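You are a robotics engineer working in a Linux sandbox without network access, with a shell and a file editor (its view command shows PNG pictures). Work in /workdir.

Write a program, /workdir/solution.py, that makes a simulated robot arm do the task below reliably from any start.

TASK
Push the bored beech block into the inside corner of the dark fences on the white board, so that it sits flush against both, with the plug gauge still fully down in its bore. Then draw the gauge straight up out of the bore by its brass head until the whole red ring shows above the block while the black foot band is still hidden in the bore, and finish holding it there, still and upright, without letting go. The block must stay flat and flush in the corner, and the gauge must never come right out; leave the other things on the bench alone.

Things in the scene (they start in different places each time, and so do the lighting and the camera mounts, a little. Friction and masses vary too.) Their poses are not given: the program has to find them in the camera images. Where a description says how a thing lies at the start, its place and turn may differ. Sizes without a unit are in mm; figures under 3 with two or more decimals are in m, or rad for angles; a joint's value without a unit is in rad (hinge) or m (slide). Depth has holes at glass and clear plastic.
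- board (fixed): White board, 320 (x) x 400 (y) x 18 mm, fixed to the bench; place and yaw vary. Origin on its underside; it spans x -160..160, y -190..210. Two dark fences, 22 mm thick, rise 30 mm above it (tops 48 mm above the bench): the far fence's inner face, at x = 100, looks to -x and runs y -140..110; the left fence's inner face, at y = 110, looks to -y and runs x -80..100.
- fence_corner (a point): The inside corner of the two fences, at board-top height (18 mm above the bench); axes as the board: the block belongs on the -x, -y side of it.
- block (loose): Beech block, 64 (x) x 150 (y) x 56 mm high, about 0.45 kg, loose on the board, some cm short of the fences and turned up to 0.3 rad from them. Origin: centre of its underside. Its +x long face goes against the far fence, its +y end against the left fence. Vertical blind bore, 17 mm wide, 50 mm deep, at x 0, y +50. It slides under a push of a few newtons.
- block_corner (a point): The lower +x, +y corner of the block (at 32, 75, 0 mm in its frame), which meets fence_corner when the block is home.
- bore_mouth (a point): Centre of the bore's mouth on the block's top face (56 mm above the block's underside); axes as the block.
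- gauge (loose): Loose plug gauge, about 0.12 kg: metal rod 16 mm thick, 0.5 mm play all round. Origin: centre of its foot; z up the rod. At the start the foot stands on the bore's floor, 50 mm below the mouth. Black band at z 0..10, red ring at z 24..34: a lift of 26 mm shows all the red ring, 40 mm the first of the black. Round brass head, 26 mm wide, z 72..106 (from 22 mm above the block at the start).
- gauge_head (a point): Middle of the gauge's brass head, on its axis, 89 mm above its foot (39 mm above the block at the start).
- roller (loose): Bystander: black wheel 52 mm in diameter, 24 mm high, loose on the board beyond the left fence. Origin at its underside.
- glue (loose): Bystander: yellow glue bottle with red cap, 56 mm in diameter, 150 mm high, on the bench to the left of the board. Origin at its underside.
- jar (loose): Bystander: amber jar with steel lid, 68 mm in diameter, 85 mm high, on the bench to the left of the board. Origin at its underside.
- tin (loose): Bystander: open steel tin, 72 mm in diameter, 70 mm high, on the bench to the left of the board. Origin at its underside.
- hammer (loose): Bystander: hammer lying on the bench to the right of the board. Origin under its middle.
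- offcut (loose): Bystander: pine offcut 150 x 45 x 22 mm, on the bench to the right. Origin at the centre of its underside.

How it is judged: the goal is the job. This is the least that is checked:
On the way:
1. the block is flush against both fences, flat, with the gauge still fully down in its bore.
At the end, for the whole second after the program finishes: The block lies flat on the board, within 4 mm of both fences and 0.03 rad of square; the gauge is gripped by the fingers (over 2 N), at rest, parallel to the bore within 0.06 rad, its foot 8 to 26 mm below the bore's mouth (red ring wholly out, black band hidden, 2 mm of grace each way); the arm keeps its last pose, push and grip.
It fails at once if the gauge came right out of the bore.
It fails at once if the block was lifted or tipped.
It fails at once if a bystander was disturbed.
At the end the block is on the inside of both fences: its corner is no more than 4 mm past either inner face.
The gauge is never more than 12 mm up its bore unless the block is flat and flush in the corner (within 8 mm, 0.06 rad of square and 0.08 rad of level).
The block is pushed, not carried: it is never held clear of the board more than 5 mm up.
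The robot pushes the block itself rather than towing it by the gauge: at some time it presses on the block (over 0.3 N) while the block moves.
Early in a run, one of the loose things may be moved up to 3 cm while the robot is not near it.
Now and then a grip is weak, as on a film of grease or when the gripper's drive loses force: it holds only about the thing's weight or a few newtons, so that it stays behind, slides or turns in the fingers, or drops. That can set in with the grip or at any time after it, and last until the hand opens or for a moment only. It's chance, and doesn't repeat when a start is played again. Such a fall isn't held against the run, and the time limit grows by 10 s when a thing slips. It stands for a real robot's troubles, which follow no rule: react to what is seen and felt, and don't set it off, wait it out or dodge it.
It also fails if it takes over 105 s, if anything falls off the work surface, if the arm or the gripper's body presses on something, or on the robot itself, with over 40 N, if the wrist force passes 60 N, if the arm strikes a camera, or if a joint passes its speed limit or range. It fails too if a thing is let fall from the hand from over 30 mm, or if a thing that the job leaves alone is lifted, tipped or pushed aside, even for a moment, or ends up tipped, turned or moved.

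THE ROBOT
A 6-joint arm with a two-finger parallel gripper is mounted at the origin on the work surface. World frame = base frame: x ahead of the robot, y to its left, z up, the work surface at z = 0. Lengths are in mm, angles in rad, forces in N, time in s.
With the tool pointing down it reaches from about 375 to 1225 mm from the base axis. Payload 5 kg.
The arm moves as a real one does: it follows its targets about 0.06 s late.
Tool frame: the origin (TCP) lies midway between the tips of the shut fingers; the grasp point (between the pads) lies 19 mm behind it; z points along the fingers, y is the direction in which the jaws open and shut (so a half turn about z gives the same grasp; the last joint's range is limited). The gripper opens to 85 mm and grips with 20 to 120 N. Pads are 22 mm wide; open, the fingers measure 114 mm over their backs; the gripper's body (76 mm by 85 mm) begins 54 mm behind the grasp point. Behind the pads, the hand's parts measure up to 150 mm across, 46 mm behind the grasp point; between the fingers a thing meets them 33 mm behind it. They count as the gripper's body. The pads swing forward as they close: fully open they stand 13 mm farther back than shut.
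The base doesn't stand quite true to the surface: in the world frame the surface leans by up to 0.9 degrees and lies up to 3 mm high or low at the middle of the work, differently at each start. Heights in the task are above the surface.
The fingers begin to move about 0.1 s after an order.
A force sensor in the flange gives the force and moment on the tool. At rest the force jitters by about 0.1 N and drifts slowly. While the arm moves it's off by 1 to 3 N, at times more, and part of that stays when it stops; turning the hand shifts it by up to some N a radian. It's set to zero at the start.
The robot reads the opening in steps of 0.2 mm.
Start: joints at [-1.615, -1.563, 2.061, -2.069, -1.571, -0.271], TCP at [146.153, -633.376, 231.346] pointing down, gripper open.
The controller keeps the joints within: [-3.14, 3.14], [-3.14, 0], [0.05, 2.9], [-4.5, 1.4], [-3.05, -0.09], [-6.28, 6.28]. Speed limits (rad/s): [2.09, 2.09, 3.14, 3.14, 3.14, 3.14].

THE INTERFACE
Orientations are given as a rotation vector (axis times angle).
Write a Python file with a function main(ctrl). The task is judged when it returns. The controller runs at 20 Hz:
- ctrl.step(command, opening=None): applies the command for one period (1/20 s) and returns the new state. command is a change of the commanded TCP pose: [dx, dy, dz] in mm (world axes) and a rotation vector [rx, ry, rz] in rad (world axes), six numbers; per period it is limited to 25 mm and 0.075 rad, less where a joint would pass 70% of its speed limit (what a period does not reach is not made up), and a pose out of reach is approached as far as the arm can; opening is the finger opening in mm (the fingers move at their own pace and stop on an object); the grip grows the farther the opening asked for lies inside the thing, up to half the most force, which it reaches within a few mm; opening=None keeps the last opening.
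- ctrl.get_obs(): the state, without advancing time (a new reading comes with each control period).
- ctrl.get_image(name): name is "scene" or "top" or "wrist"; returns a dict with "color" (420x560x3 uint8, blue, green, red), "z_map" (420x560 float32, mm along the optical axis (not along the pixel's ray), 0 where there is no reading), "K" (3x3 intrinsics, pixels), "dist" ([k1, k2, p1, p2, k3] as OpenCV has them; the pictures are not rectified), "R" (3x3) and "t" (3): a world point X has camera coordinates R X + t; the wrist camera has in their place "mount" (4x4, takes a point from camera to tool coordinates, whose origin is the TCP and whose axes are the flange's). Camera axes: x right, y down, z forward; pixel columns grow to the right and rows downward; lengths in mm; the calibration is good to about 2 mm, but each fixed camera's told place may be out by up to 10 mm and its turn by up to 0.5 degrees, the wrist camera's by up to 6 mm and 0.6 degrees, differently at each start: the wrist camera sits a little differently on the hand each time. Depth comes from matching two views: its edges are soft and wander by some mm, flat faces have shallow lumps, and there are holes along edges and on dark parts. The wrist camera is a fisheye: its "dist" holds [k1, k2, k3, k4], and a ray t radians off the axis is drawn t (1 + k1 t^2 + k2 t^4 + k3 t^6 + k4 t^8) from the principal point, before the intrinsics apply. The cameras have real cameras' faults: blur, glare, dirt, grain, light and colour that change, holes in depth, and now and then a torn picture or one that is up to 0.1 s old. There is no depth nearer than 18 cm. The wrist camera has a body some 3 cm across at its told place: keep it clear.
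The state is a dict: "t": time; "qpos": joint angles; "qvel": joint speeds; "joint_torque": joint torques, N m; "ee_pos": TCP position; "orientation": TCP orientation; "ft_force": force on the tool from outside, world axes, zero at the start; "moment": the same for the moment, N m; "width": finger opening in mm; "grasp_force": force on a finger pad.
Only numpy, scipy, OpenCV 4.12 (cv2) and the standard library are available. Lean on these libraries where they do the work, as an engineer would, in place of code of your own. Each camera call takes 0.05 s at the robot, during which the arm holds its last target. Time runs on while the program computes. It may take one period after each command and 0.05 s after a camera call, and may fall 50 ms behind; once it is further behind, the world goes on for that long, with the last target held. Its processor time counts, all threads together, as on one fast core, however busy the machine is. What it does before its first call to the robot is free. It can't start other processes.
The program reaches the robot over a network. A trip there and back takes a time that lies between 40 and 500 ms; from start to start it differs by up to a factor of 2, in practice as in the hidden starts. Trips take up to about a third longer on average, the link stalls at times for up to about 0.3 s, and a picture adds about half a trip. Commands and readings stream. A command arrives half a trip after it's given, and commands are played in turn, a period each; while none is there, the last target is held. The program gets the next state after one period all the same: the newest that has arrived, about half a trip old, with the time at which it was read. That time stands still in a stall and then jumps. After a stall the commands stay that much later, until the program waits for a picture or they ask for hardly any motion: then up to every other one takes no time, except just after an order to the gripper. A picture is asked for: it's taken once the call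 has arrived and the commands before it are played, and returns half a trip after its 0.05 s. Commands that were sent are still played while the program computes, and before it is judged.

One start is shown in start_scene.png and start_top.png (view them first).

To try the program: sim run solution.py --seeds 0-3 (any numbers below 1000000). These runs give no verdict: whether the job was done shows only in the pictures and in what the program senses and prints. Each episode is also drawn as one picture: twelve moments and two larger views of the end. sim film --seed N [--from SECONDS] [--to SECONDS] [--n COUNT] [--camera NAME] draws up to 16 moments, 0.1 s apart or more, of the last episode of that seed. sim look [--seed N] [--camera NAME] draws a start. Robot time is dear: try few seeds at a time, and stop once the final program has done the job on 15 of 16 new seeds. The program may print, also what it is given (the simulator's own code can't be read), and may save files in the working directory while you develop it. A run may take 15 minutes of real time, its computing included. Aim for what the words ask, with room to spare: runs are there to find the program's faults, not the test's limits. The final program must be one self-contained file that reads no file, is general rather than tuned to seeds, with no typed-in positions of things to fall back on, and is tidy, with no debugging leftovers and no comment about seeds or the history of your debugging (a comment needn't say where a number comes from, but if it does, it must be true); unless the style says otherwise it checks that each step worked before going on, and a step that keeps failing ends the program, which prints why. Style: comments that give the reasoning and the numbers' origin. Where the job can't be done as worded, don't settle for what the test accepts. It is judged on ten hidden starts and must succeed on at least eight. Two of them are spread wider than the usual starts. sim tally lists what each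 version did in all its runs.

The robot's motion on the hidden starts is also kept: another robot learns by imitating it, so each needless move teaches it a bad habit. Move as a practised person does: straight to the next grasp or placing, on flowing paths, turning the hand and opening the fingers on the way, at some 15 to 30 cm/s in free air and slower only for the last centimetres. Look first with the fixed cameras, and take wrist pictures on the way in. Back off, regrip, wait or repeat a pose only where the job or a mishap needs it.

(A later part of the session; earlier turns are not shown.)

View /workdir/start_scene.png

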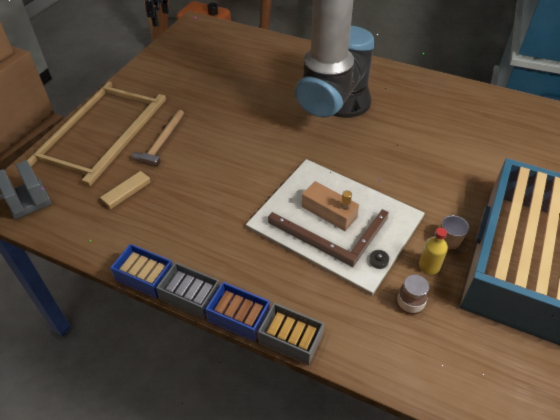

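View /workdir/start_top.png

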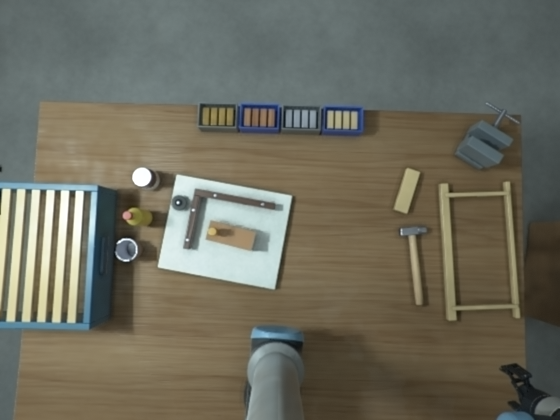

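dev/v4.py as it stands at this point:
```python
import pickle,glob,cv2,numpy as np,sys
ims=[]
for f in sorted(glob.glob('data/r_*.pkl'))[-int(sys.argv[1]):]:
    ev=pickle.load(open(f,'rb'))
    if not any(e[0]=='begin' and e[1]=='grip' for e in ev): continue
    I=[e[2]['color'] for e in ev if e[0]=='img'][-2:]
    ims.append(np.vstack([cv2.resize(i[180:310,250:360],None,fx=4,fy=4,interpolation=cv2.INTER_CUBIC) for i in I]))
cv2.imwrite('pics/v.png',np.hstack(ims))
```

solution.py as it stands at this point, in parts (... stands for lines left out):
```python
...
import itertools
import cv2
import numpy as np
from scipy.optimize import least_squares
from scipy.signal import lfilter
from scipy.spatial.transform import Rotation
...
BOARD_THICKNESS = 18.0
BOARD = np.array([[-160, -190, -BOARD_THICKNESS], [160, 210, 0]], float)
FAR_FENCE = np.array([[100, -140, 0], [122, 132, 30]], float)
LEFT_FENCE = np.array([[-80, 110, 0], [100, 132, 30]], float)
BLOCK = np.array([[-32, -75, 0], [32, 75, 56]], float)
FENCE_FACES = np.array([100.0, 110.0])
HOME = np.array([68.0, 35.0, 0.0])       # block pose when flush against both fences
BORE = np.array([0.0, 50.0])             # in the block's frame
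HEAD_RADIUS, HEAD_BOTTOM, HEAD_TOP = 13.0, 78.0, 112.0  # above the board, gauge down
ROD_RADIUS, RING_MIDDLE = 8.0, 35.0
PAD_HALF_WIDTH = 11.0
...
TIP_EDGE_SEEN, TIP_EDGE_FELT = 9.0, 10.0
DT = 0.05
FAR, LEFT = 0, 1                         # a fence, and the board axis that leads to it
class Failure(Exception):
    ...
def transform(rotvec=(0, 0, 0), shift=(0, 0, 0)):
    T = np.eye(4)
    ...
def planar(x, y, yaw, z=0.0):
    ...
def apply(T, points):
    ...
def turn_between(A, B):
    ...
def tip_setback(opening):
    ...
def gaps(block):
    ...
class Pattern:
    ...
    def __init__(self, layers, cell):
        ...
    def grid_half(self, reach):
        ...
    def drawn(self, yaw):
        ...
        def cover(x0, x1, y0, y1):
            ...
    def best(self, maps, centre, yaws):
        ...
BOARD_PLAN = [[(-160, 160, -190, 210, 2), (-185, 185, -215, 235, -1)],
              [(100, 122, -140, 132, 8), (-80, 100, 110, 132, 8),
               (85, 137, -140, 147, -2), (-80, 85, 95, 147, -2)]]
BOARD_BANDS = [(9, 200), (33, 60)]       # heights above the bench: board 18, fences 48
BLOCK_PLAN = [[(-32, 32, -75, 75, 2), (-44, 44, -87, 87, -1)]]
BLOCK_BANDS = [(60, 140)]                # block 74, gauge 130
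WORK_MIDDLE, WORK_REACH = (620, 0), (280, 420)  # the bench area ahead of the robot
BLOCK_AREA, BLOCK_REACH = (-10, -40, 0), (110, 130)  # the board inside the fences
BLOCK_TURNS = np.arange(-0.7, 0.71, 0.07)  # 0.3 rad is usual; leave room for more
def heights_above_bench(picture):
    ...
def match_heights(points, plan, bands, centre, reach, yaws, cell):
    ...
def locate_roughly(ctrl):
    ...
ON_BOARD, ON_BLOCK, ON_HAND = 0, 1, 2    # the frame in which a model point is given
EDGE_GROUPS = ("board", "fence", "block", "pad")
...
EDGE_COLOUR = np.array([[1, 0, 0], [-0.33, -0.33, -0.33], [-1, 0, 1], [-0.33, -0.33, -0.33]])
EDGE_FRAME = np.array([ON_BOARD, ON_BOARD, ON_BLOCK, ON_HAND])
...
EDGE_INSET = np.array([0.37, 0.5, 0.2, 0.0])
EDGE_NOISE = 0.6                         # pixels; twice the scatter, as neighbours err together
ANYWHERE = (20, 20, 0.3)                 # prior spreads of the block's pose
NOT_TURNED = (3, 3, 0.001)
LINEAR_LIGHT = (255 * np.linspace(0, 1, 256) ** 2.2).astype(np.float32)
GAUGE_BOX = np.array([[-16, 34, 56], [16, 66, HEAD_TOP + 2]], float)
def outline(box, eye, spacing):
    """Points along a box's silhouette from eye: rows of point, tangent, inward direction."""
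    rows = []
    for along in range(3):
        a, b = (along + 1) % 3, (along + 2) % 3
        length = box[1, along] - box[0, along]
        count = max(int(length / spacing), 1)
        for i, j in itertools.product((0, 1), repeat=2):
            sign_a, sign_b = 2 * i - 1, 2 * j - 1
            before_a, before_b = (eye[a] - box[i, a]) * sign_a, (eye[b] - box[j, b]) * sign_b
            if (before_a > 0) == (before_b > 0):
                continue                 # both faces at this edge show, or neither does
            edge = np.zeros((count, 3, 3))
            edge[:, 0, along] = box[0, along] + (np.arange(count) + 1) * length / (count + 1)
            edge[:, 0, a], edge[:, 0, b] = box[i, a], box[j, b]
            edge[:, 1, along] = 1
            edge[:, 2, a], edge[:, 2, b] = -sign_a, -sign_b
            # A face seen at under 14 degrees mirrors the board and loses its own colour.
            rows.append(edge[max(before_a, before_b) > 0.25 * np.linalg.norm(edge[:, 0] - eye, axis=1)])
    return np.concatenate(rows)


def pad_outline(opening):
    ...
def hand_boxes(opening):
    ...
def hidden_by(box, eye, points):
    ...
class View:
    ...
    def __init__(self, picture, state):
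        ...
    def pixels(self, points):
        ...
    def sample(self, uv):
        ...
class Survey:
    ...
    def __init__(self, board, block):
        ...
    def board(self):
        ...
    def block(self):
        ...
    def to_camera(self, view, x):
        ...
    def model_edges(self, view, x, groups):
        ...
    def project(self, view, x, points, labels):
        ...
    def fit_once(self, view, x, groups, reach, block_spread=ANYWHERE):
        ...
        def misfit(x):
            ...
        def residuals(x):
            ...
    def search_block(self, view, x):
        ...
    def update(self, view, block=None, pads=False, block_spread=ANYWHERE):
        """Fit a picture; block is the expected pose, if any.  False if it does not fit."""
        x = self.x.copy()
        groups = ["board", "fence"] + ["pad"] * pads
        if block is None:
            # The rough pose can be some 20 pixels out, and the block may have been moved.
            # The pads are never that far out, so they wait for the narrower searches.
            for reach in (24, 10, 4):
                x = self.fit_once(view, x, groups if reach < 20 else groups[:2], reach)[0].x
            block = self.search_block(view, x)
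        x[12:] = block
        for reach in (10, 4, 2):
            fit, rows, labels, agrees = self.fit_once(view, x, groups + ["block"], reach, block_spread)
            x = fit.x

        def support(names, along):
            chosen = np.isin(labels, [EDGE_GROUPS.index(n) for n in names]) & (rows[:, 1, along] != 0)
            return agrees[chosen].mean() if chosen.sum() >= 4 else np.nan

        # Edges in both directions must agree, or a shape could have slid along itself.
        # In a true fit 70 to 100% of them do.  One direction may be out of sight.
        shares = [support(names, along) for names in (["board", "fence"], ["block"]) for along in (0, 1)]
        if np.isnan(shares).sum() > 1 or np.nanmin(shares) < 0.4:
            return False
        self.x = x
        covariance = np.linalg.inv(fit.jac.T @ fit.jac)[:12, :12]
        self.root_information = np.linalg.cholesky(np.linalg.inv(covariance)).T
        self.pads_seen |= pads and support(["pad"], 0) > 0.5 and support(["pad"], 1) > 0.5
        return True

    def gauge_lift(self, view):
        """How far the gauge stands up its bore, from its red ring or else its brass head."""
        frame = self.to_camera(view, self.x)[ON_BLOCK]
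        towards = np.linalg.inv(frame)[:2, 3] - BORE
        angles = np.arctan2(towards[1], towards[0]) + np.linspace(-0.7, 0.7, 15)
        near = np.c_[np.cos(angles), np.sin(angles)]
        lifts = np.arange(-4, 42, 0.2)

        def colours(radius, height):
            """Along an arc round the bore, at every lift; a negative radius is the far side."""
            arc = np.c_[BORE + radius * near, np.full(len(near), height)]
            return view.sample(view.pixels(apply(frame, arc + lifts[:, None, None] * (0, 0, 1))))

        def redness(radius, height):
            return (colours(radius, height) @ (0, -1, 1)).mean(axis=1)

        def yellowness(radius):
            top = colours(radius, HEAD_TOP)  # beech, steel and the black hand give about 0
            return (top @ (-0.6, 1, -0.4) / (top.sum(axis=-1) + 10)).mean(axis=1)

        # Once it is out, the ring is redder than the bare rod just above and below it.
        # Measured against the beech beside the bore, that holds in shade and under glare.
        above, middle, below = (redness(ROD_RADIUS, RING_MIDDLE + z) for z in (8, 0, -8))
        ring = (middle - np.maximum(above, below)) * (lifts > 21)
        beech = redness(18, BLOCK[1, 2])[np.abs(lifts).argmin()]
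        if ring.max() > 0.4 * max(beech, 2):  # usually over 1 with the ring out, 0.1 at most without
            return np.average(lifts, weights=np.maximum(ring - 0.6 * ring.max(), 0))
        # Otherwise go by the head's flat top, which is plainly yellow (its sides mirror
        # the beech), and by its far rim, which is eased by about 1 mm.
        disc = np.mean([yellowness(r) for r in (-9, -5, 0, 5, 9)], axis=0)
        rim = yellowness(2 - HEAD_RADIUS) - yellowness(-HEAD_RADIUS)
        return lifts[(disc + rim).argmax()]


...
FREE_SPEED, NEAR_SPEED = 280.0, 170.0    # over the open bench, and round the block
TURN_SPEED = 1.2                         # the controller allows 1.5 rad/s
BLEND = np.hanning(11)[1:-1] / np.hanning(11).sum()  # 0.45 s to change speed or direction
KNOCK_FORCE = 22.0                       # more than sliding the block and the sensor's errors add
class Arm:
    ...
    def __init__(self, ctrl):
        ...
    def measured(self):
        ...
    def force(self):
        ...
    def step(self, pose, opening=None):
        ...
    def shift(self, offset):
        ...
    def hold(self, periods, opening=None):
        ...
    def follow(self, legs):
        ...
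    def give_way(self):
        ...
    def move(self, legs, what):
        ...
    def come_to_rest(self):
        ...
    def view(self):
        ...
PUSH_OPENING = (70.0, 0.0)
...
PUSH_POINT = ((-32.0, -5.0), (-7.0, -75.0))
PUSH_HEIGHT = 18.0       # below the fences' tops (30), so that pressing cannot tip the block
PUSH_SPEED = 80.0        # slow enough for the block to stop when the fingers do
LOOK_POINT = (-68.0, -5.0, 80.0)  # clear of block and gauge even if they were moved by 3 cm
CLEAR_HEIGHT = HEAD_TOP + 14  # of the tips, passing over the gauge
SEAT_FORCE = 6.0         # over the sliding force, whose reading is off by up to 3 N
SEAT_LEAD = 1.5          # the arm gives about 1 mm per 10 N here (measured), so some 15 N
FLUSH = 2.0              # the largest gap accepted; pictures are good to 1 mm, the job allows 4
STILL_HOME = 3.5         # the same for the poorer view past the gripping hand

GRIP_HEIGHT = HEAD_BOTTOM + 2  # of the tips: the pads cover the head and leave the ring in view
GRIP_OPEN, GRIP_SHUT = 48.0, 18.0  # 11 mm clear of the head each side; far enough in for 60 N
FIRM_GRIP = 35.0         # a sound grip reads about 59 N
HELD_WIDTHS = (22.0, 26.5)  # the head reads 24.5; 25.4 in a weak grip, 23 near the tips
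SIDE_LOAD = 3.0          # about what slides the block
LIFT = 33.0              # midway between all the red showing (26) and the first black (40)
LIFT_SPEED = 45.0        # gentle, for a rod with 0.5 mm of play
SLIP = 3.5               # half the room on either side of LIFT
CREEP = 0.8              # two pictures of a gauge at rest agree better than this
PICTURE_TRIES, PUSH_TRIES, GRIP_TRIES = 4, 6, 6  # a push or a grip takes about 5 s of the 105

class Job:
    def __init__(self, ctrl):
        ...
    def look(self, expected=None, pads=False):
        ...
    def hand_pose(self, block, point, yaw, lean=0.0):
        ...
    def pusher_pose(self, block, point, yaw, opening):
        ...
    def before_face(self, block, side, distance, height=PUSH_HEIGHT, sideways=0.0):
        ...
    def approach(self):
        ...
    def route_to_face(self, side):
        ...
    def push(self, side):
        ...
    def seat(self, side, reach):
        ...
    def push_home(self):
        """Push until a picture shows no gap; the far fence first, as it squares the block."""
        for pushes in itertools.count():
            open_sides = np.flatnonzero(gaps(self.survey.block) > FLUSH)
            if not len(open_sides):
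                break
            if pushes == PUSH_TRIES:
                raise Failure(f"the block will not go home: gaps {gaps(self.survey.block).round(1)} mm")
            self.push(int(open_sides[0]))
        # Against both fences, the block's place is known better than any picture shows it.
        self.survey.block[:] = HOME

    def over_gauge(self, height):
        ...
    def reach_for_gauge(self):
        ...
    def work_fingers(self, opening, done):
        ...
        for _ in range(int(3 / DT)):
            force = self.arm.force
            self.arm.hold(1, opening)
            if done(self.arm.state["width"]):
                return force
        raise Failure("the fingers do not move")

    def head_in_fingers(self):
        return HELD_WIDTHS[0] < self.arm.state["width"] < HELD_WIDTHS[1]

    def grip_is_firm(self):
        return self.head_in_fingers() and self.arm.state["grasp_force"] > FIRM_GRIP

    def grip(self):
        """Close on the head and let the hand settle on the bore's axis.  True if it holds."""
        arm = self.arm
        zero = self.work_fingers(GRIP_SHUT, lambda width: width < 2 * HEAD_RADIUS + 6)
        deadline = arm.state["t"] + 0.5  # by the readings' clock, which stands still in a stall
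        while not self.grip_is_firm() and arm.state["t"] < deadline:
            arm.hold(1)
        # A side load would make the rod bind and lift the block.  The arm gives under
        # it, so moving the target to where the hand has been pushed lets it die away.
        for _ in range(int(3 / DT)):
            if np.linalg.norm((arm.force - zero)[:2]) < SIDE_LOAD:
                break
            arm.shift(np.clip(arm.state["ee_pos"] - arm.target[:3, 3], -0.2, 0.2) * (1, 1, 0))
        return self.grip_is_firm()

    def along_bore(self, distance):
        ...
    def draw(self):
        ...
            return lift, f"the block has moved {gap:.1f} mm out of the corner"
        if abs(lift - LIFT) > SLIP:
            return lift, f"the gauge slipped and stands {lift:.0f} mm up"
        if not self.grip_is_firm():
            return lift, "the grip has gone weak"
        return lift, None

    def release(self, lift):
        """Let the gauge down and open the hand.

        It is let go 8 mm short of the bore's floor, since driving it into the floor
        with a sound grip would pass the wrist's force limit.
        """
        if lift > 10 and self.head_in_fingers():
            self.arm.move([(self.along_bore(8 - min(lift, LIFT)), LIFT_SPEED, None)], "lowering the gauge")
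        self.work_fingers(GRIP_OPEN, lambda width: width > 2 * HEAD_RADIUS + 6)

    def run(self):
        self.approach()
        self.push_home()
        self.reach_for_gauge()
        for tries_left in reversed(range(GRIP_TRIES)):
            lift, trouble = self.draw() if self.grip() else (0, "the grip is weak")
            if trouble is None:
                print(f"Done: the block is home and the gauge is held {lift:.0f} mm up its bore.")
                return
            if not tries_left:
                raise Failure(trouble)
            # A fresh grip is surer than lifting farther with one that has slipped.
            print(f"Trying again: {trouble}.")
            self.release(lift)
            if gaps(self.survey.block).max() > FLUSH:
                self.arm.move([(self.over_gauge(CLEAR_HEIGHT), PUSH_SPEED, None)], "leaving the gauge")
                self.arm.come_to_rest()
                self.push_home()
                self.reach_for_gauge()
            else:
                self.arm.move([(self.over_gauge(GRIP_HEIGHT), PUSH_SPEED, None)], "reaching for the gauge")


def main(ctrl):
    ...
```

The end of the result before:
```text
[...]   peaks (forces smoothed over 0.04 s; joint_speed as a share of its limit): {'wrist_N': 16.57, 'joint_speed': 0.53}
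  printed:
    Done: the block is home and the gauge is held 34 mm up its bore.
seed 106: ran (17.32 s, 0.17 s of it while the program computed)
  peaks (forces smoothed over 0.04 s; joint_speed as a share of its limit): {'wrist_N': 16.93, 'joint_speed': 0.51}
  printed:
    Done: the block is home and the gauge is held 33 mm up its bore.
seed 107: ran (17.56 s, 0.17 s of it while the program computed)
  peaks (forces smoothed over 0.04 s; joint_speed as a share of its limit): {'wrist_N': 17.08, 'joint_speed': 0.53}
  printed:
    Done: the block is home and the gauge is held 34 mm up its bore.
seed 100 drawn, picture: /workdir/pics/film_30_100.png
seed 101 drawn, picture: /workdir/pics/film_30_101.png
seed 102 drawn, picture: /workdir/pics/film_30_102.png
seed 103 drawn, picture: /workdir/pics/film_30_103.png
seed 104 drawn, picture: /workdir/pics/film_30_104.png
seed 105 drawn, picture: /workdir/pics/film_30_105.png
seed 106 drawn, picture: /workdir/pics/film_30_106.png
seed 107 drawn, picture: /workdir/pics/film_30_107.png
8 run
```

```bash
cd /workdir; sim run solution.py --seeds 108-115; sim tally; python3 - <<'E'
import cv2,numpy as np,glob
ims=[]
for s in range(100,116):
    f=sorted(glob.glob('pics/film_*_%d.png'%s))[-1]; c=cv2.imread(f)[675+185:675+295,260:370]
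    c=cv2.resize(c,None,fx=3.4,fy=3.4,interpolation=cv2.INTER_CUBIC); cv2.putText(c,str(s),(5,25),0,.8,(255,0,0),2); ims.append(c)
cv2.imwrite('pics/v.png',np.vstack([np.hstack(ims[i:i+4]) for i in range(0,16,4)]))
E
```

View /workdir/pics/v.png

```text
seed 108: stopped at 20.77 s: the force at the wrist passed 60 N (20.77 s, 0.18 s of it while the program computed)
  peaks (forces smoothed over 0.04 s; joint_speed as a share of its limit): {'wrist_N': 62.96, 'joint_speed': 0.51}
  printed:
    Trying again: the gauge slipped and stands 1 mm up.
    Trying again: the grip has gone weak.
seed 109: ran (17.67 s, 0.17 s of it while the program computed)
  peaks (forces smoothed over 0.04 s; joint_speed as a share of its limit): {'wrist_N': 17.38, 'joint_speed': 0.55}
  printed:
    Done: the block is home and the gauge is held 34 mm up its bore.
seed 110: ran (16.45 s, 0.18 s of it while the program computed)
  peaks (forces smoothed over 0.04 s; joint_speed as a share of its limit): {'wrist_N': 16.63, 'joint_speed': 0.53}
  printed:
    Done: the block is home and the gauge is held 33 mm up its bore.
seed 111: ran (17.05 s, 0.17 s of it while the program computed)
  peaks (forces smoothed over 0.04 s; joint_speed as a share of its limit): {'wrist_N': 16.29, 'joint_speed': 0.53}
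  printed:
    Done: the block is home and the gauge is held 34 mm up its bore.
seed 112: ran (18.07 s, 0.16 s of it while the program computed)
  peaks (forces smoothed over 0.04 s; joint_speed as a share of its limit): {'wrist_N': 19.6, 'joint_speed': 0.57}
  printed:
    Done: the block is home and the gauge is held 33 mm up its bore.
seed 113: ran (17.11 s, 0.17 s of it while the program computed)
  peaks (forces smoothed over 0.04 s; joint_speed as a share of its limit): {'wrist_N': 16.53, 'joint_speed': 0.54}
  printed:
    Done: the block is home and the gauge is held 33 mm up its bore.
seed 114: ran (17.01 s, 0.18 s of it while the program computed)
  peaks (forces smoothed over 0.04 s; joint_speed as a share of its limit): {'wrist_N': 17.67, 'joint_speed': 0.53}
  printed:
    Done: the block is home and the gauge is held 34 mm up its bore.
seed 115: ran (17.97 s, 0.17 s of it while the program computed)
  peaks (forces smoothed over 0.04 s; joint_speed as a share of its limit): {'wrist_N': 16.78, 'joint_speed': 0.5}
  printed:
    Done: the block is home and the gauge is held 33 mm up its bore.
seed 108 drawn, picture: /workdir/pics/film_38_108.png
seed 109 drawn, picture: /workdir/pics/film_38_109.png
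seed 110 drawn, picture: /workdir/pics/film_38_110.png
seed 111 drawn, picture: /workdir/pics/film_38_111.png
seed 112 drawn, picture: /workdir/pics/film_38_112.png
seed 113 drawn, picture: /workdir/pics/film_38_113.png
seed 114 drawn, picture: /workdir/pics/film_38_114.png
seed 115 drawn, picture: /workdir/pics/film_38_115.png
8 run
version 1, dev/grab.py: 2 runs, on seeds 0-1; peak wrist force 0 N, highest fall 0 mm, largest shift of a thing to be left alone 0 mm
version 2, dev/ex.py: 2 runs, on seeds 2-3; peak wrist force 60 N, highest fall 1 mm, largest shift of a thing to be left alone 0 mm
version 3, dev/rec.py: 4 runs, on seeds 3-6; peak wrist force 16 N, highest fall 0 mm, largest shift of a thing to be left alone 0 mm
version 4, dev/rec.py: 4 runs, on seeds 5-8; peak wrist force 19 N, highest fall 0 mm, largest shift of a thing to be left alone 0 mm
version 5, dev/inj.py: 1 runs, on seeds 5; peak wrist force 19 N, highest fall 3 mm, largest shift of a thing to be left alone 0 mm
version 6, dev/rec.py: 6 runs, on seeds 9-14; peak wrist force 20 N, highest fall 0 mm, largest shift of a thing to be left alone 0 mm
version 7, dev/mv0.py: 1 runs, on seeds 11; peak wrist force 18 N, highest fall 0 mm, largest shift of a thing to be left alone 0 mm
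version 8, dev/mv1.py: 1 runs, on seeds 15; peak wrist force 18 N, highest fall 0 mm, largest shift of a thing to be left alone 0 mm
version 9, dev/slip.py: 1 runs, on seeds 16; peak wrist force 17 N, highest fall 11 mm, largest shift of a thing to be left alone 0 mm
version 10, solution.py as it stands: 16 runs, on seeds 100-115; peak wrist force 63 N, highest fall 0 mm, largest shift of a thing to be left alone 0 mm
```

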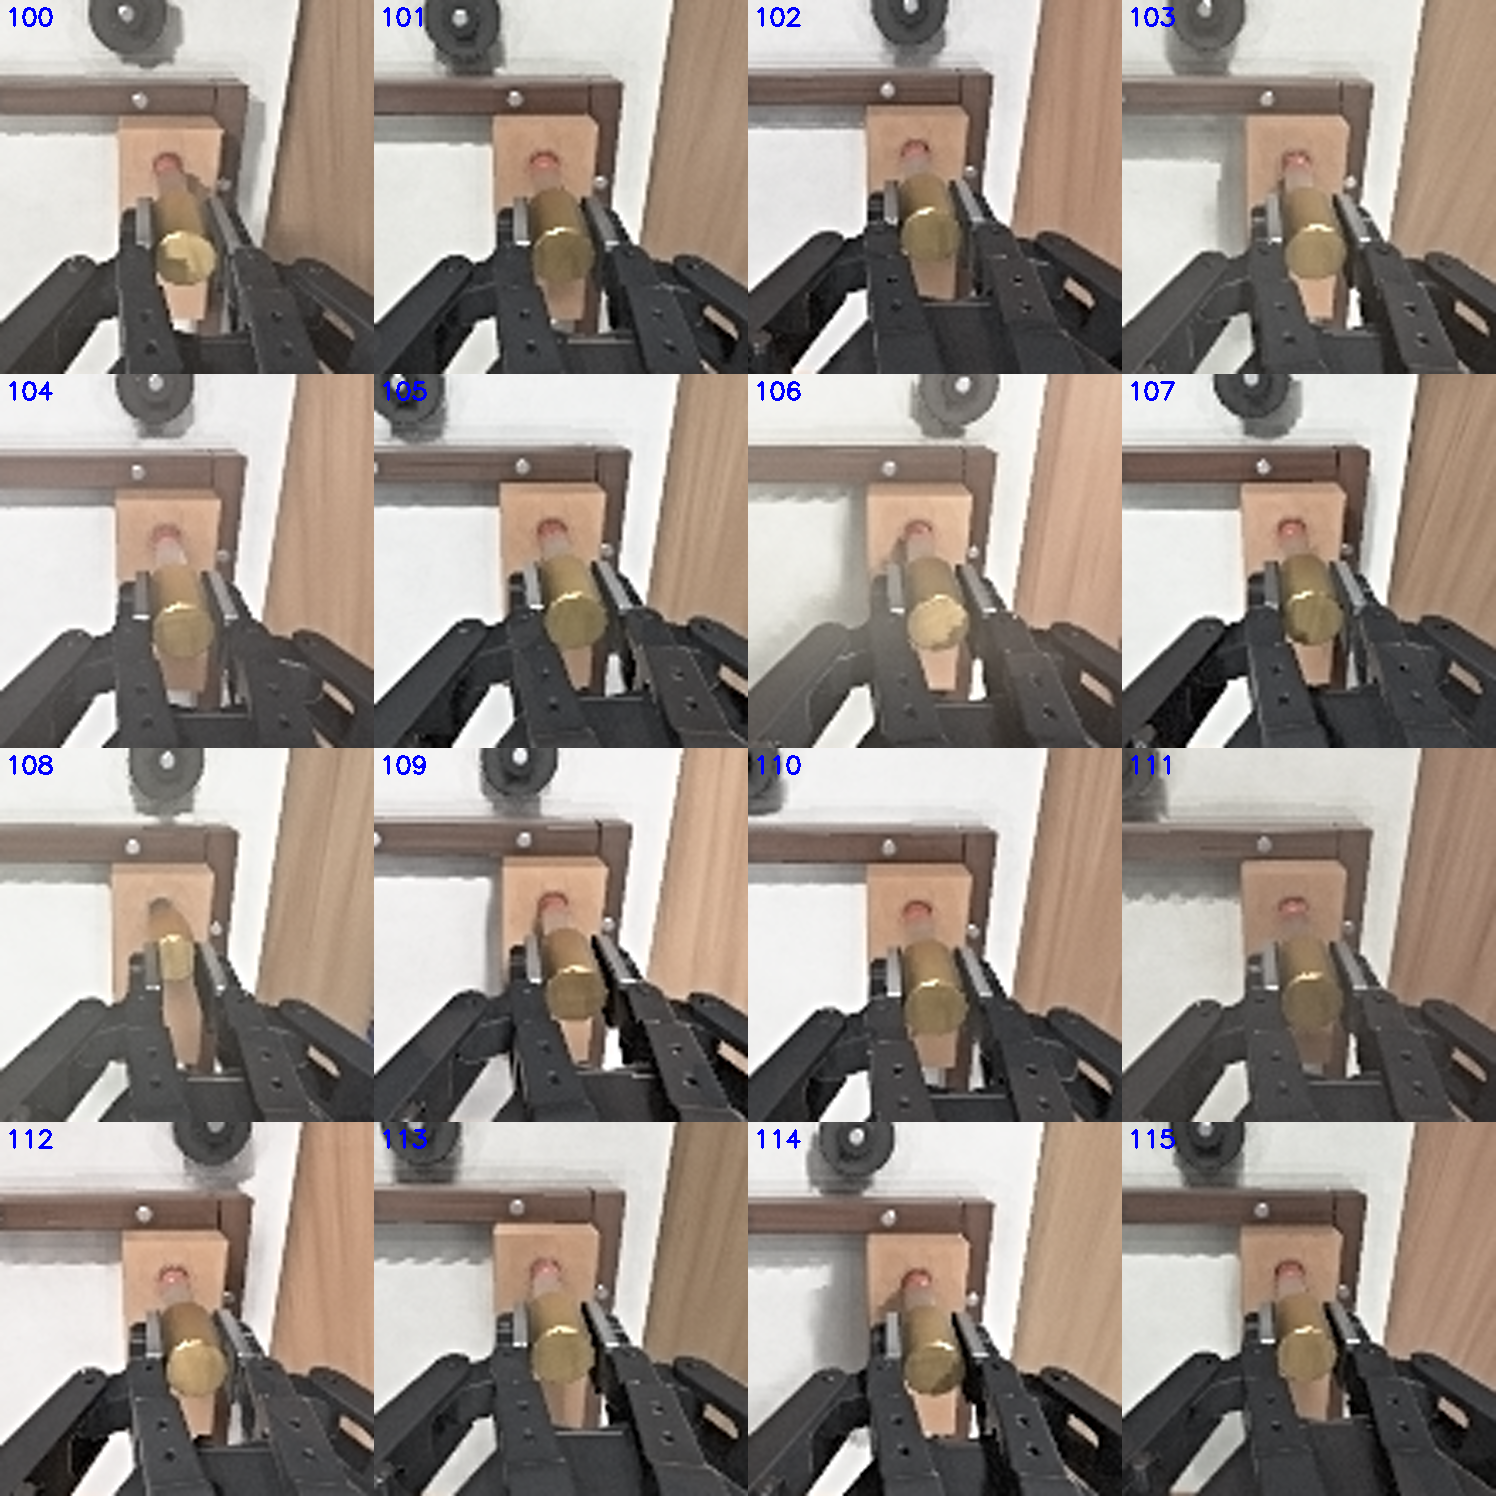

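```bash
cd /workdir; sim film --seed 108 --from 17.7 --to 20.8 --n 16 --camera wrist
```

```text
picture: /workdir/pics/part_0_108.png
```

View /workdir/pics/part_0_108.png

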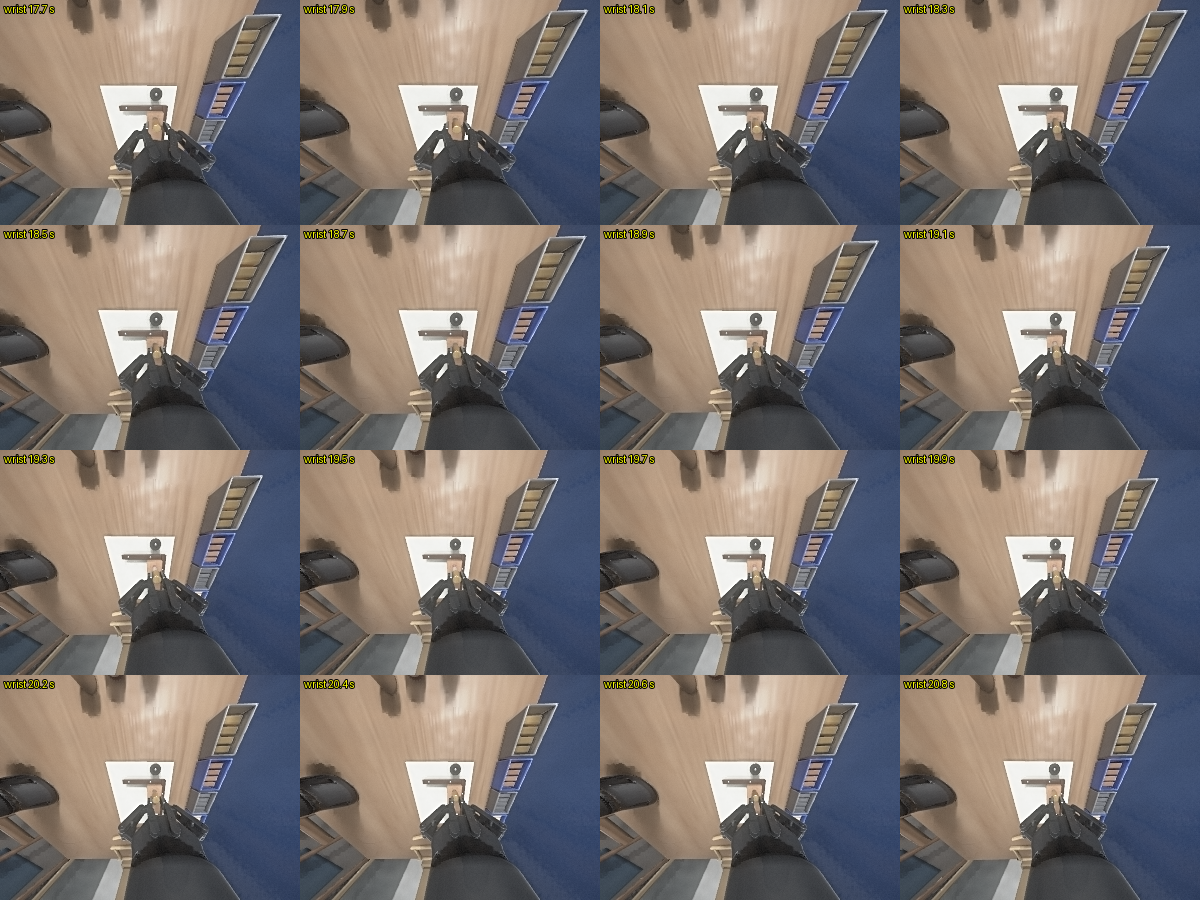

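```bash
cd /workdir; python3 - <<'E'
s=open('solution.py').read()
a="GRIP_HEIGHT = HEAD_BOTTOM + 2  # of the tips: the pads cover the head and leave the ring in view\n"
assert s.count(a)==1
s=s.replace(a,"""# The tips grip 41 mm below the head's top (the palm is at 52).  If the gauge falls back after
# the lift, 8 mm of its head are then still between the pads, which cannot close over it.
GRIP_HEIGHT = HEAD_TOP - 41
""")
open('solution.py','w').write(s)
E
cat solution.py - dev/rec_tail.py > dev/sweep.py <<'E'

_draw=Job.draw
def _d(self):
    a=self.arm
    for w in (22,23,23.5,24,24.5,25,25.25,25.5,25.75,26,18):
        a.hold(14,w); print(w,round(a.state['width'],1),round(a.state['grasp_force'],1),a.force)
    return _draw(self)
Job.draw=_d
E
sim run dev/sweep.py --seeds 108; python3 dev/v4.py 1
```

View /workdir/pics/v.png

```text
seed 108: ran (25.6 s, 0.17 s of it while the program computed)
  peaks (forces smoothed over 0.04 s; joint_speed as a share of its limit): {'wrist_N': 16.18, 'joint_speed': 0.51}
  printed:
    t=3.8 fit True gaps [ 81.67 102.22] yaw 0.219 mount [-0.34 -3.63 -4.97] tilt [  4.74 -10.25]
    t=6.8 fit True gaps [ 0.04 94.19] yaw -0.000 mount [ 0.21 -2.82 -5.4 ] tilt [  8.74 -14.16]
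    t=11.5 fit True gaps [-0.09  0.79] yaw -0.006 mount [-0.47 -2.8  -5.21] tilt [  5.21 -14.64]
    22 24.7 58.7 [-1.42 -4.28  2.06]
    23 24.7 58.7 [-1.42 -4.23  1.81]
    23.5 24.7 58.7 [-1.25 -4.17  2.1 ]
    24 24.7 58.7 [-1.34 -4.07  2.03]
    24.5 24.7 55.4 [-1.65 -3.98  2.17]
    25 25.2 35.2 [-1.27 -4.02  1.28]
    25.25 25.4 26.0 [-1.18 -3.92  0.63]
    25.5 25.6 17.7 [-0.87 -4.25  0.59]
    25.75 25.7 10.4 [-0.9  -4.13  0.35]
    26 26.1 4.6 [-0.84 -4.22 -0.04]
    18 24.7 58.6 [-1.21 -4.42  1.95]
    t=23.9 fit True gaps [-0.66  0.62] yaw 0.000 mount [-0.07 -2.85 -5.4 ] tilt [  6.39 -13.57]
    Done: the block is home and the gauge is held 34 mm up its bore.
    /workdir/data/r_1799225923817.pkl
seed 108 drawn, picture: /workdir/pics/film_39_108.png
1 run
```

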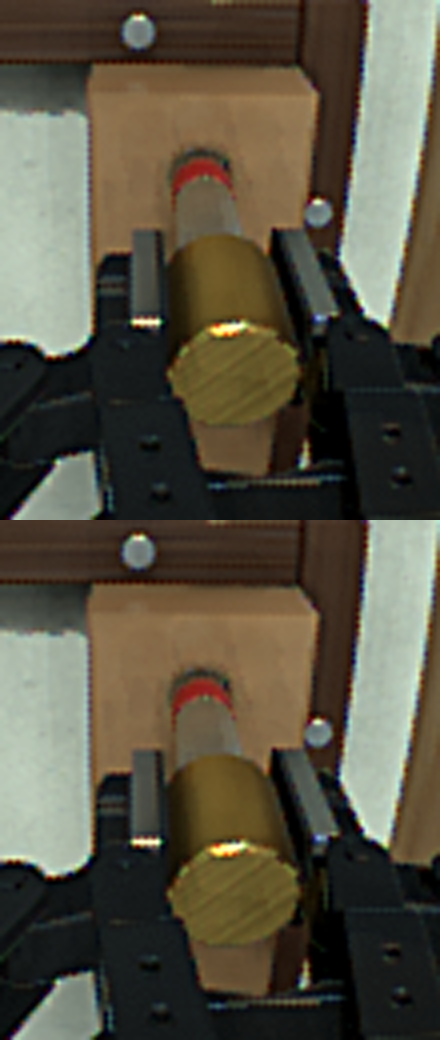

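```bash
cd /workdir; python3 - <<'E'
s=open('solution.py').read()
def rep(a,b):
    global s
    assert s.count(a)==1,(s.count(a),a)
    s=s.replace(a,b)
rep("HELD_WIDTHS = (22.0, 26.5)  # the head reads 24.5; 25.4 in a weak grip, 23 near the tips\n","")
rep("FIRM_GRIP = 35.0 ","GRIP_LIGHT = 25.8        # about 9 N (from a sweep of openings): ample for the gauge's 1.2 N\nFIRM_GRIP = 35.0 ")
a=s.index("    def head_in_fingers");b=s.index("    def grip(self)")
s=s[:a]+'''    def grip_is_firm(self):
        return self.arm.state["grasp_force"] > FIRM_GRIP

'''+s[b:]
a=s.index("    def release(self");b=s.index("    def run(self)")
s=s[:a]+'''    def release(self, lift):
        """Set the drawn gauge down, unless it is down already, and open the hand.

        A gauge that has slipped may slip again at any moment, and driving it into the
        bore's floor with a full grip would pass the wrist's force limit.  So it goes
        down in a light grip, in which the pads slide on if it lands early.
        """
        if lift > 5:
            self.arm.hold(3, GRIP_LIGHT)  # the fingers take 0.1 s to respond
            self.arm.follow([(self.along_bore(-LIFT), LIFT_SPEED, None)])  # a knock is the floor
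        self.work_fingers(GRIP_OPEN, lambda width: width > 2 * HEAD_RADIUS + 6)

'''+s[b:]
rep('''        return lifts[(disc + rim).argmax()]''','''        return max(lifts[(disc + rim).argmax()], 0.0)''')
rep('''        if ring.max() > 0.4 * max(beech, 2):  # usually over 1 with the ring out, 0.1 at most without
''','''        if ring.max() > 0.4 * max(beech, 2):  # mostly over 1 with the ring out, 0.1 without
''')
rep('''            rows.append(edge[max(before_a, before_b) > 0.25 * np.linalg.norm(edge[:, 0] - eye, axis=1)])
''','''            distance = np.linalg.norm(edge[:, 0] - eye, axis=1)
            rows.append(edge[max(before_a, before_b) > 0.25 * distance])
''')
rep('''        shares = [support(names, along) for names in (["board", "fence"], ["block"]) for along in (0, 1)]
''','''        shares = [support(names, along)
                  for names in (["board", "fence"], ["block"]) for along in (0, 1)]
''')
rep('''                raise Failure(f"the block will not go home: gaps {gaps(self.survey.block).round(1)} mm")
''','''                left_over = gaps(self.survey.block).round(1)
                raise Failure(f"the block will not go home: gaps {left_over} mm")
''')
rep('''self.arm.move([(self.over_gauge(GRIP_HEIGHT), PUSH_SPEED, None)], "reaching for the gauge")


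def main''','''self.arm.move([(self.over_gauge(GRIP_HEIGHT), PUSH_SPEED, None)], "regripping")


def main''')
open('solution.py','w').write(s)
E
awk 'length>105{print FILENAME": "FNR": "length}' solution.py
cat solution.py - dev/rec_tail.py > dev/slip.py <<'E'

_n={'draw':0}
_draw,_rel=Job.draw,Job.release
def _d(self):
    _n['draw']+=1; n=_n['draw']; when={3:8,4:19}.get(n); st=self.arm.step; c=[0]
    def step(pose,opening=None):
        c[0]+=1
        if when and c[0]==when: opening=27.0
        if when and c[0]==when+4: opening=GRIP_SHUT
        st(pose,opening)
    self.arm.step=step
    out=_draw(self); self.arm.step=st; print('drawn',out,self.arm.state['width'],self.arm.state['grasp_force'])
    if n==1:
        self.arm.hold(6,27.0); self.arm.hold(10,GRIP_SHUT); print('dropped',self.arm.state['width'],self.arm.state['grasp_force'])
        return out[0],'injected drop after the pictures'
    if n==2: return out[0],'injected weak grip, gauge still up'
    return out
def _r(self,lift):
    st=self.arm.step; L=[]; f0=self.arm.force
    def step(pose,opening=None):
        st(pose,opening); L.append((self.arm.force[2]-f0[2],self.arm.state['grasp_force']))
    self.arm.step=step; _rel(self,lift); self.arm.step=st; print(np.array(L)[::2].T.round(0))
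Job.draw,Job.release=_d,_r
E
sim run dev/slip.py --seeds 17-18; sim tally | tail -2
```

```text
solution.py: 509: 106
seed 17: ran (33.28 s, 0.17 s of it while the program computed)
  peaks (forces smoothed over 0.04 s; joint_speed as a share of its limit): {'wrist_N': 17.9, 'joint_speed': 0.52}
  printed:
    t=3.4 fit True gaps [86.17 81.48] yaw 0.061 mount [-0.22  1.9   3.36] tilt [ 5.89 -1.32]
    t=6.7 fit True gaps [ 0.04 79.5 ] yaw -0.000 mount [0.17 2.59 3.07] tilt [ 9.68 -3.74]
    t=10.9 fit True gaps [0.07 0.55] yaw 0.004 mount [0.16 2.62 3.3 ] tilt [ 9.56 -3.12]
    t=15.4 fit True gaps [-0.09  0.44] yaw 0.000 mount [0.53 2.62 3.16] tilt [11.15 -2.31]
    drawn (np.float64(33.20142481742853), None) 24.66 58.78889110288583
    dropped 22.500000000000004 58.597632818855345
    Trying again: injected drop after the pictures.
    [[-0. -0.  0. -4. -3. -2. -3. -3. -3. -3. -2. -3. -2. -2. -2. -2.]
     [59. 59. 59.  1.  1.  1.  1.  1.  1.  1.  1.  1.  1.  1.  1.  1.]]
    t=20.5 fit True gaps [0.01 0.36] yaw -0.000 mount [0.61 2.61 3.16] tilt [11.5  -2.03]
    drawn (np.float64(0.6000000000000041), 'the gauge slipped and stands 1 mm up') 25.380000000000003 5.808571914676577
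    Trying again: injected weak grip, gauge still up.
    [[0. 0. 0.]
     [6. 6. 0.]]
    t=23.8 fit True gaps [0.08 0.35] yaw -0.000 mount [0.65 2.59 3.17] tilt [11.71 -1.81]
    drawn (np.float64(14.000000000000014), 'the gauge slipped and stands 14 mm up') 23.94 58.86413856991567
    Trying again: the gauge slipped and stands 14 mm up.
    [[-0. -0.  0.  1.  1.  2.  2.  3.  2.  1.  2.  2.  2.  2.  1.  2.]
     [59. 59. 20.  0.  0.  0.  0.  0.  0.  0.  0.  0.  0.  0.  0.  0.]]
    t=28.2 fit True gaps [-0.05  0.56] yaw -0.000 mount [0.67 2.58 3.2 ] tilt [11.79 -1.61]
    drawn (np.float64(0.4000000000000039), 'the gauge slipped and stands 0 mm up') 25.380000000000003 4.769251107936725
    Trying again: the gauge slipped and stands 0 mm up.
    [[-0. -0. -0. -0.]
     [ 5.  5.  0.  0.]]
    t=31.7 fit True gaps [0.15 0.36] yaw -0.000 mount [0.68 2.56 3.2 ] tilt [11.9  -1.47]
    drawn (np.float64(33.97499645678776), None) 24.66 58.81778835406294
    Done: the block is home and the gauge is held 34 mm up its bore.
    /workdir/data/r_1799226039562.pkl
seed 18: ran (34.93 s, 0.18 s of it while the program computed)
  peaks (forces smoothed over 0.04 s; joint_speed as a share of its limit): {'wrist_N': 19.39, 'joint_speed': 0.56}
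  printed:
    t=4.4 fit True gaps [52.66 71.26] yaw 0.046 mount [-1.85 -4.99  1.65] tilt [  3.2  -10.15]
    t=7.2 fit True gaps [-0.03 69.8 ] yaw 0.001 mount [-1.46 -4.93  1.51] tilt [ 6.68 -9.74]
    t=11.4 fit True gaps [-0.42 -0.22] yaw 0.001 mount [-1.84 -4.41  1.97] tilt [  2.78 -14.37]
    t=15.9 fit True gaps [-0.59  0.52] yaw 0.000 mount [-1.5  -4.42  2.05] tilt [  3.89 -13.6 ]
    drawn (np.float64(33.08904762564562), None) 24.66 58.8285369775258
    dropped 22.500000000000004 58.604301824234426
    Trying again: injected drop after the pictures.
    [[-0. -0.  0. -4. -3. -3. -2. -1. -1. -0.  0.  1.  1.  1.  1.  1. -4.]
     [59. 59. 59.  1.  1.  1.  1.  1.  2.  2.  2.  2.  2.  2.  2.  2.  0.]]
    t=21.1 fit True gaps [-0.51  0.28] yaw 0.000 mount [-1.4  -4.42  2.1 ] tilt [  4.33 -13.26]
    drawn (np.float64(33.725557091852664), None) 24.66 58.87893594335765
    Trying again: injected weak grip, gauge still up.
    [[-0. -0. -0. -0. -0.  1.  0.  0.  0.  0.  0.  1.  0.  0.  3.  2.  1.]
     [59. 59. 59.  2.  2.  2.  2.  2.  2.  2.  2.  2.  2.  2.  2.  2.  0.]]
    t=25.4 fit True gaps [-0.49  0.28] yaw 0.000 mount [-1.34 -4.42  2.15] tilt [  4.63 -13.03]
    drawn (np.float64(13.200000000000017), 'the gauge slipped and stands 13 mm up') 23.94 58.85425974614918
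    Trying again: the gauge slipped and stands 13 mm up.
    [[ 0.  0. -0.  0.  0.  1.  1.  0.  0.  6.  6.  2.  2.  2.  2.  2.  1.]
     [59. 59. 59.  2.  2.  2.  2.  2.  2.  2.  2.  0.  0.  0.  0.  0.  0.]]
    t=29.8 fit True gaps [-0.18 -0.06] yaw 0.000 mount [-1.32 -4.42  2.19] tilt [  4.79 -12.94]
    drawn (0.0, 'the gauge slipped and stands 0 mm up') 22.500000000000004 58.59568478073925
    Trying again: the gauge slipped and stands 0 mm up.
    [[ 0.  0. -5. -5.]
     [59. 59. 43.  0.]]
    t=33.3 fit True gaps [-0.43  0.17] yaw 0.000 mount [-1.29 -4.42  2.21] tilt [  4.95 -12.79]
    drawn (np.float64(33.80371881543731), None) 24.66 58.940793585497886
    Done: the block is home and the gauge is held 34 mm up its bore.
    /workdir/data/r_1799226030822.pkl
seed 17 drawn, picture: /workdir/pics/film_41_17.png
seed 18 drawn, picture: /workdir/pics/film_41_18.png
2 run
version 12, dev/slip.py: 2 runs, on seeds 17-18; peak wrist force 19 N, highest fall 24 mm, largest shift of a thing to be left alone 0 mm
The program as it stands hasn't run.
```

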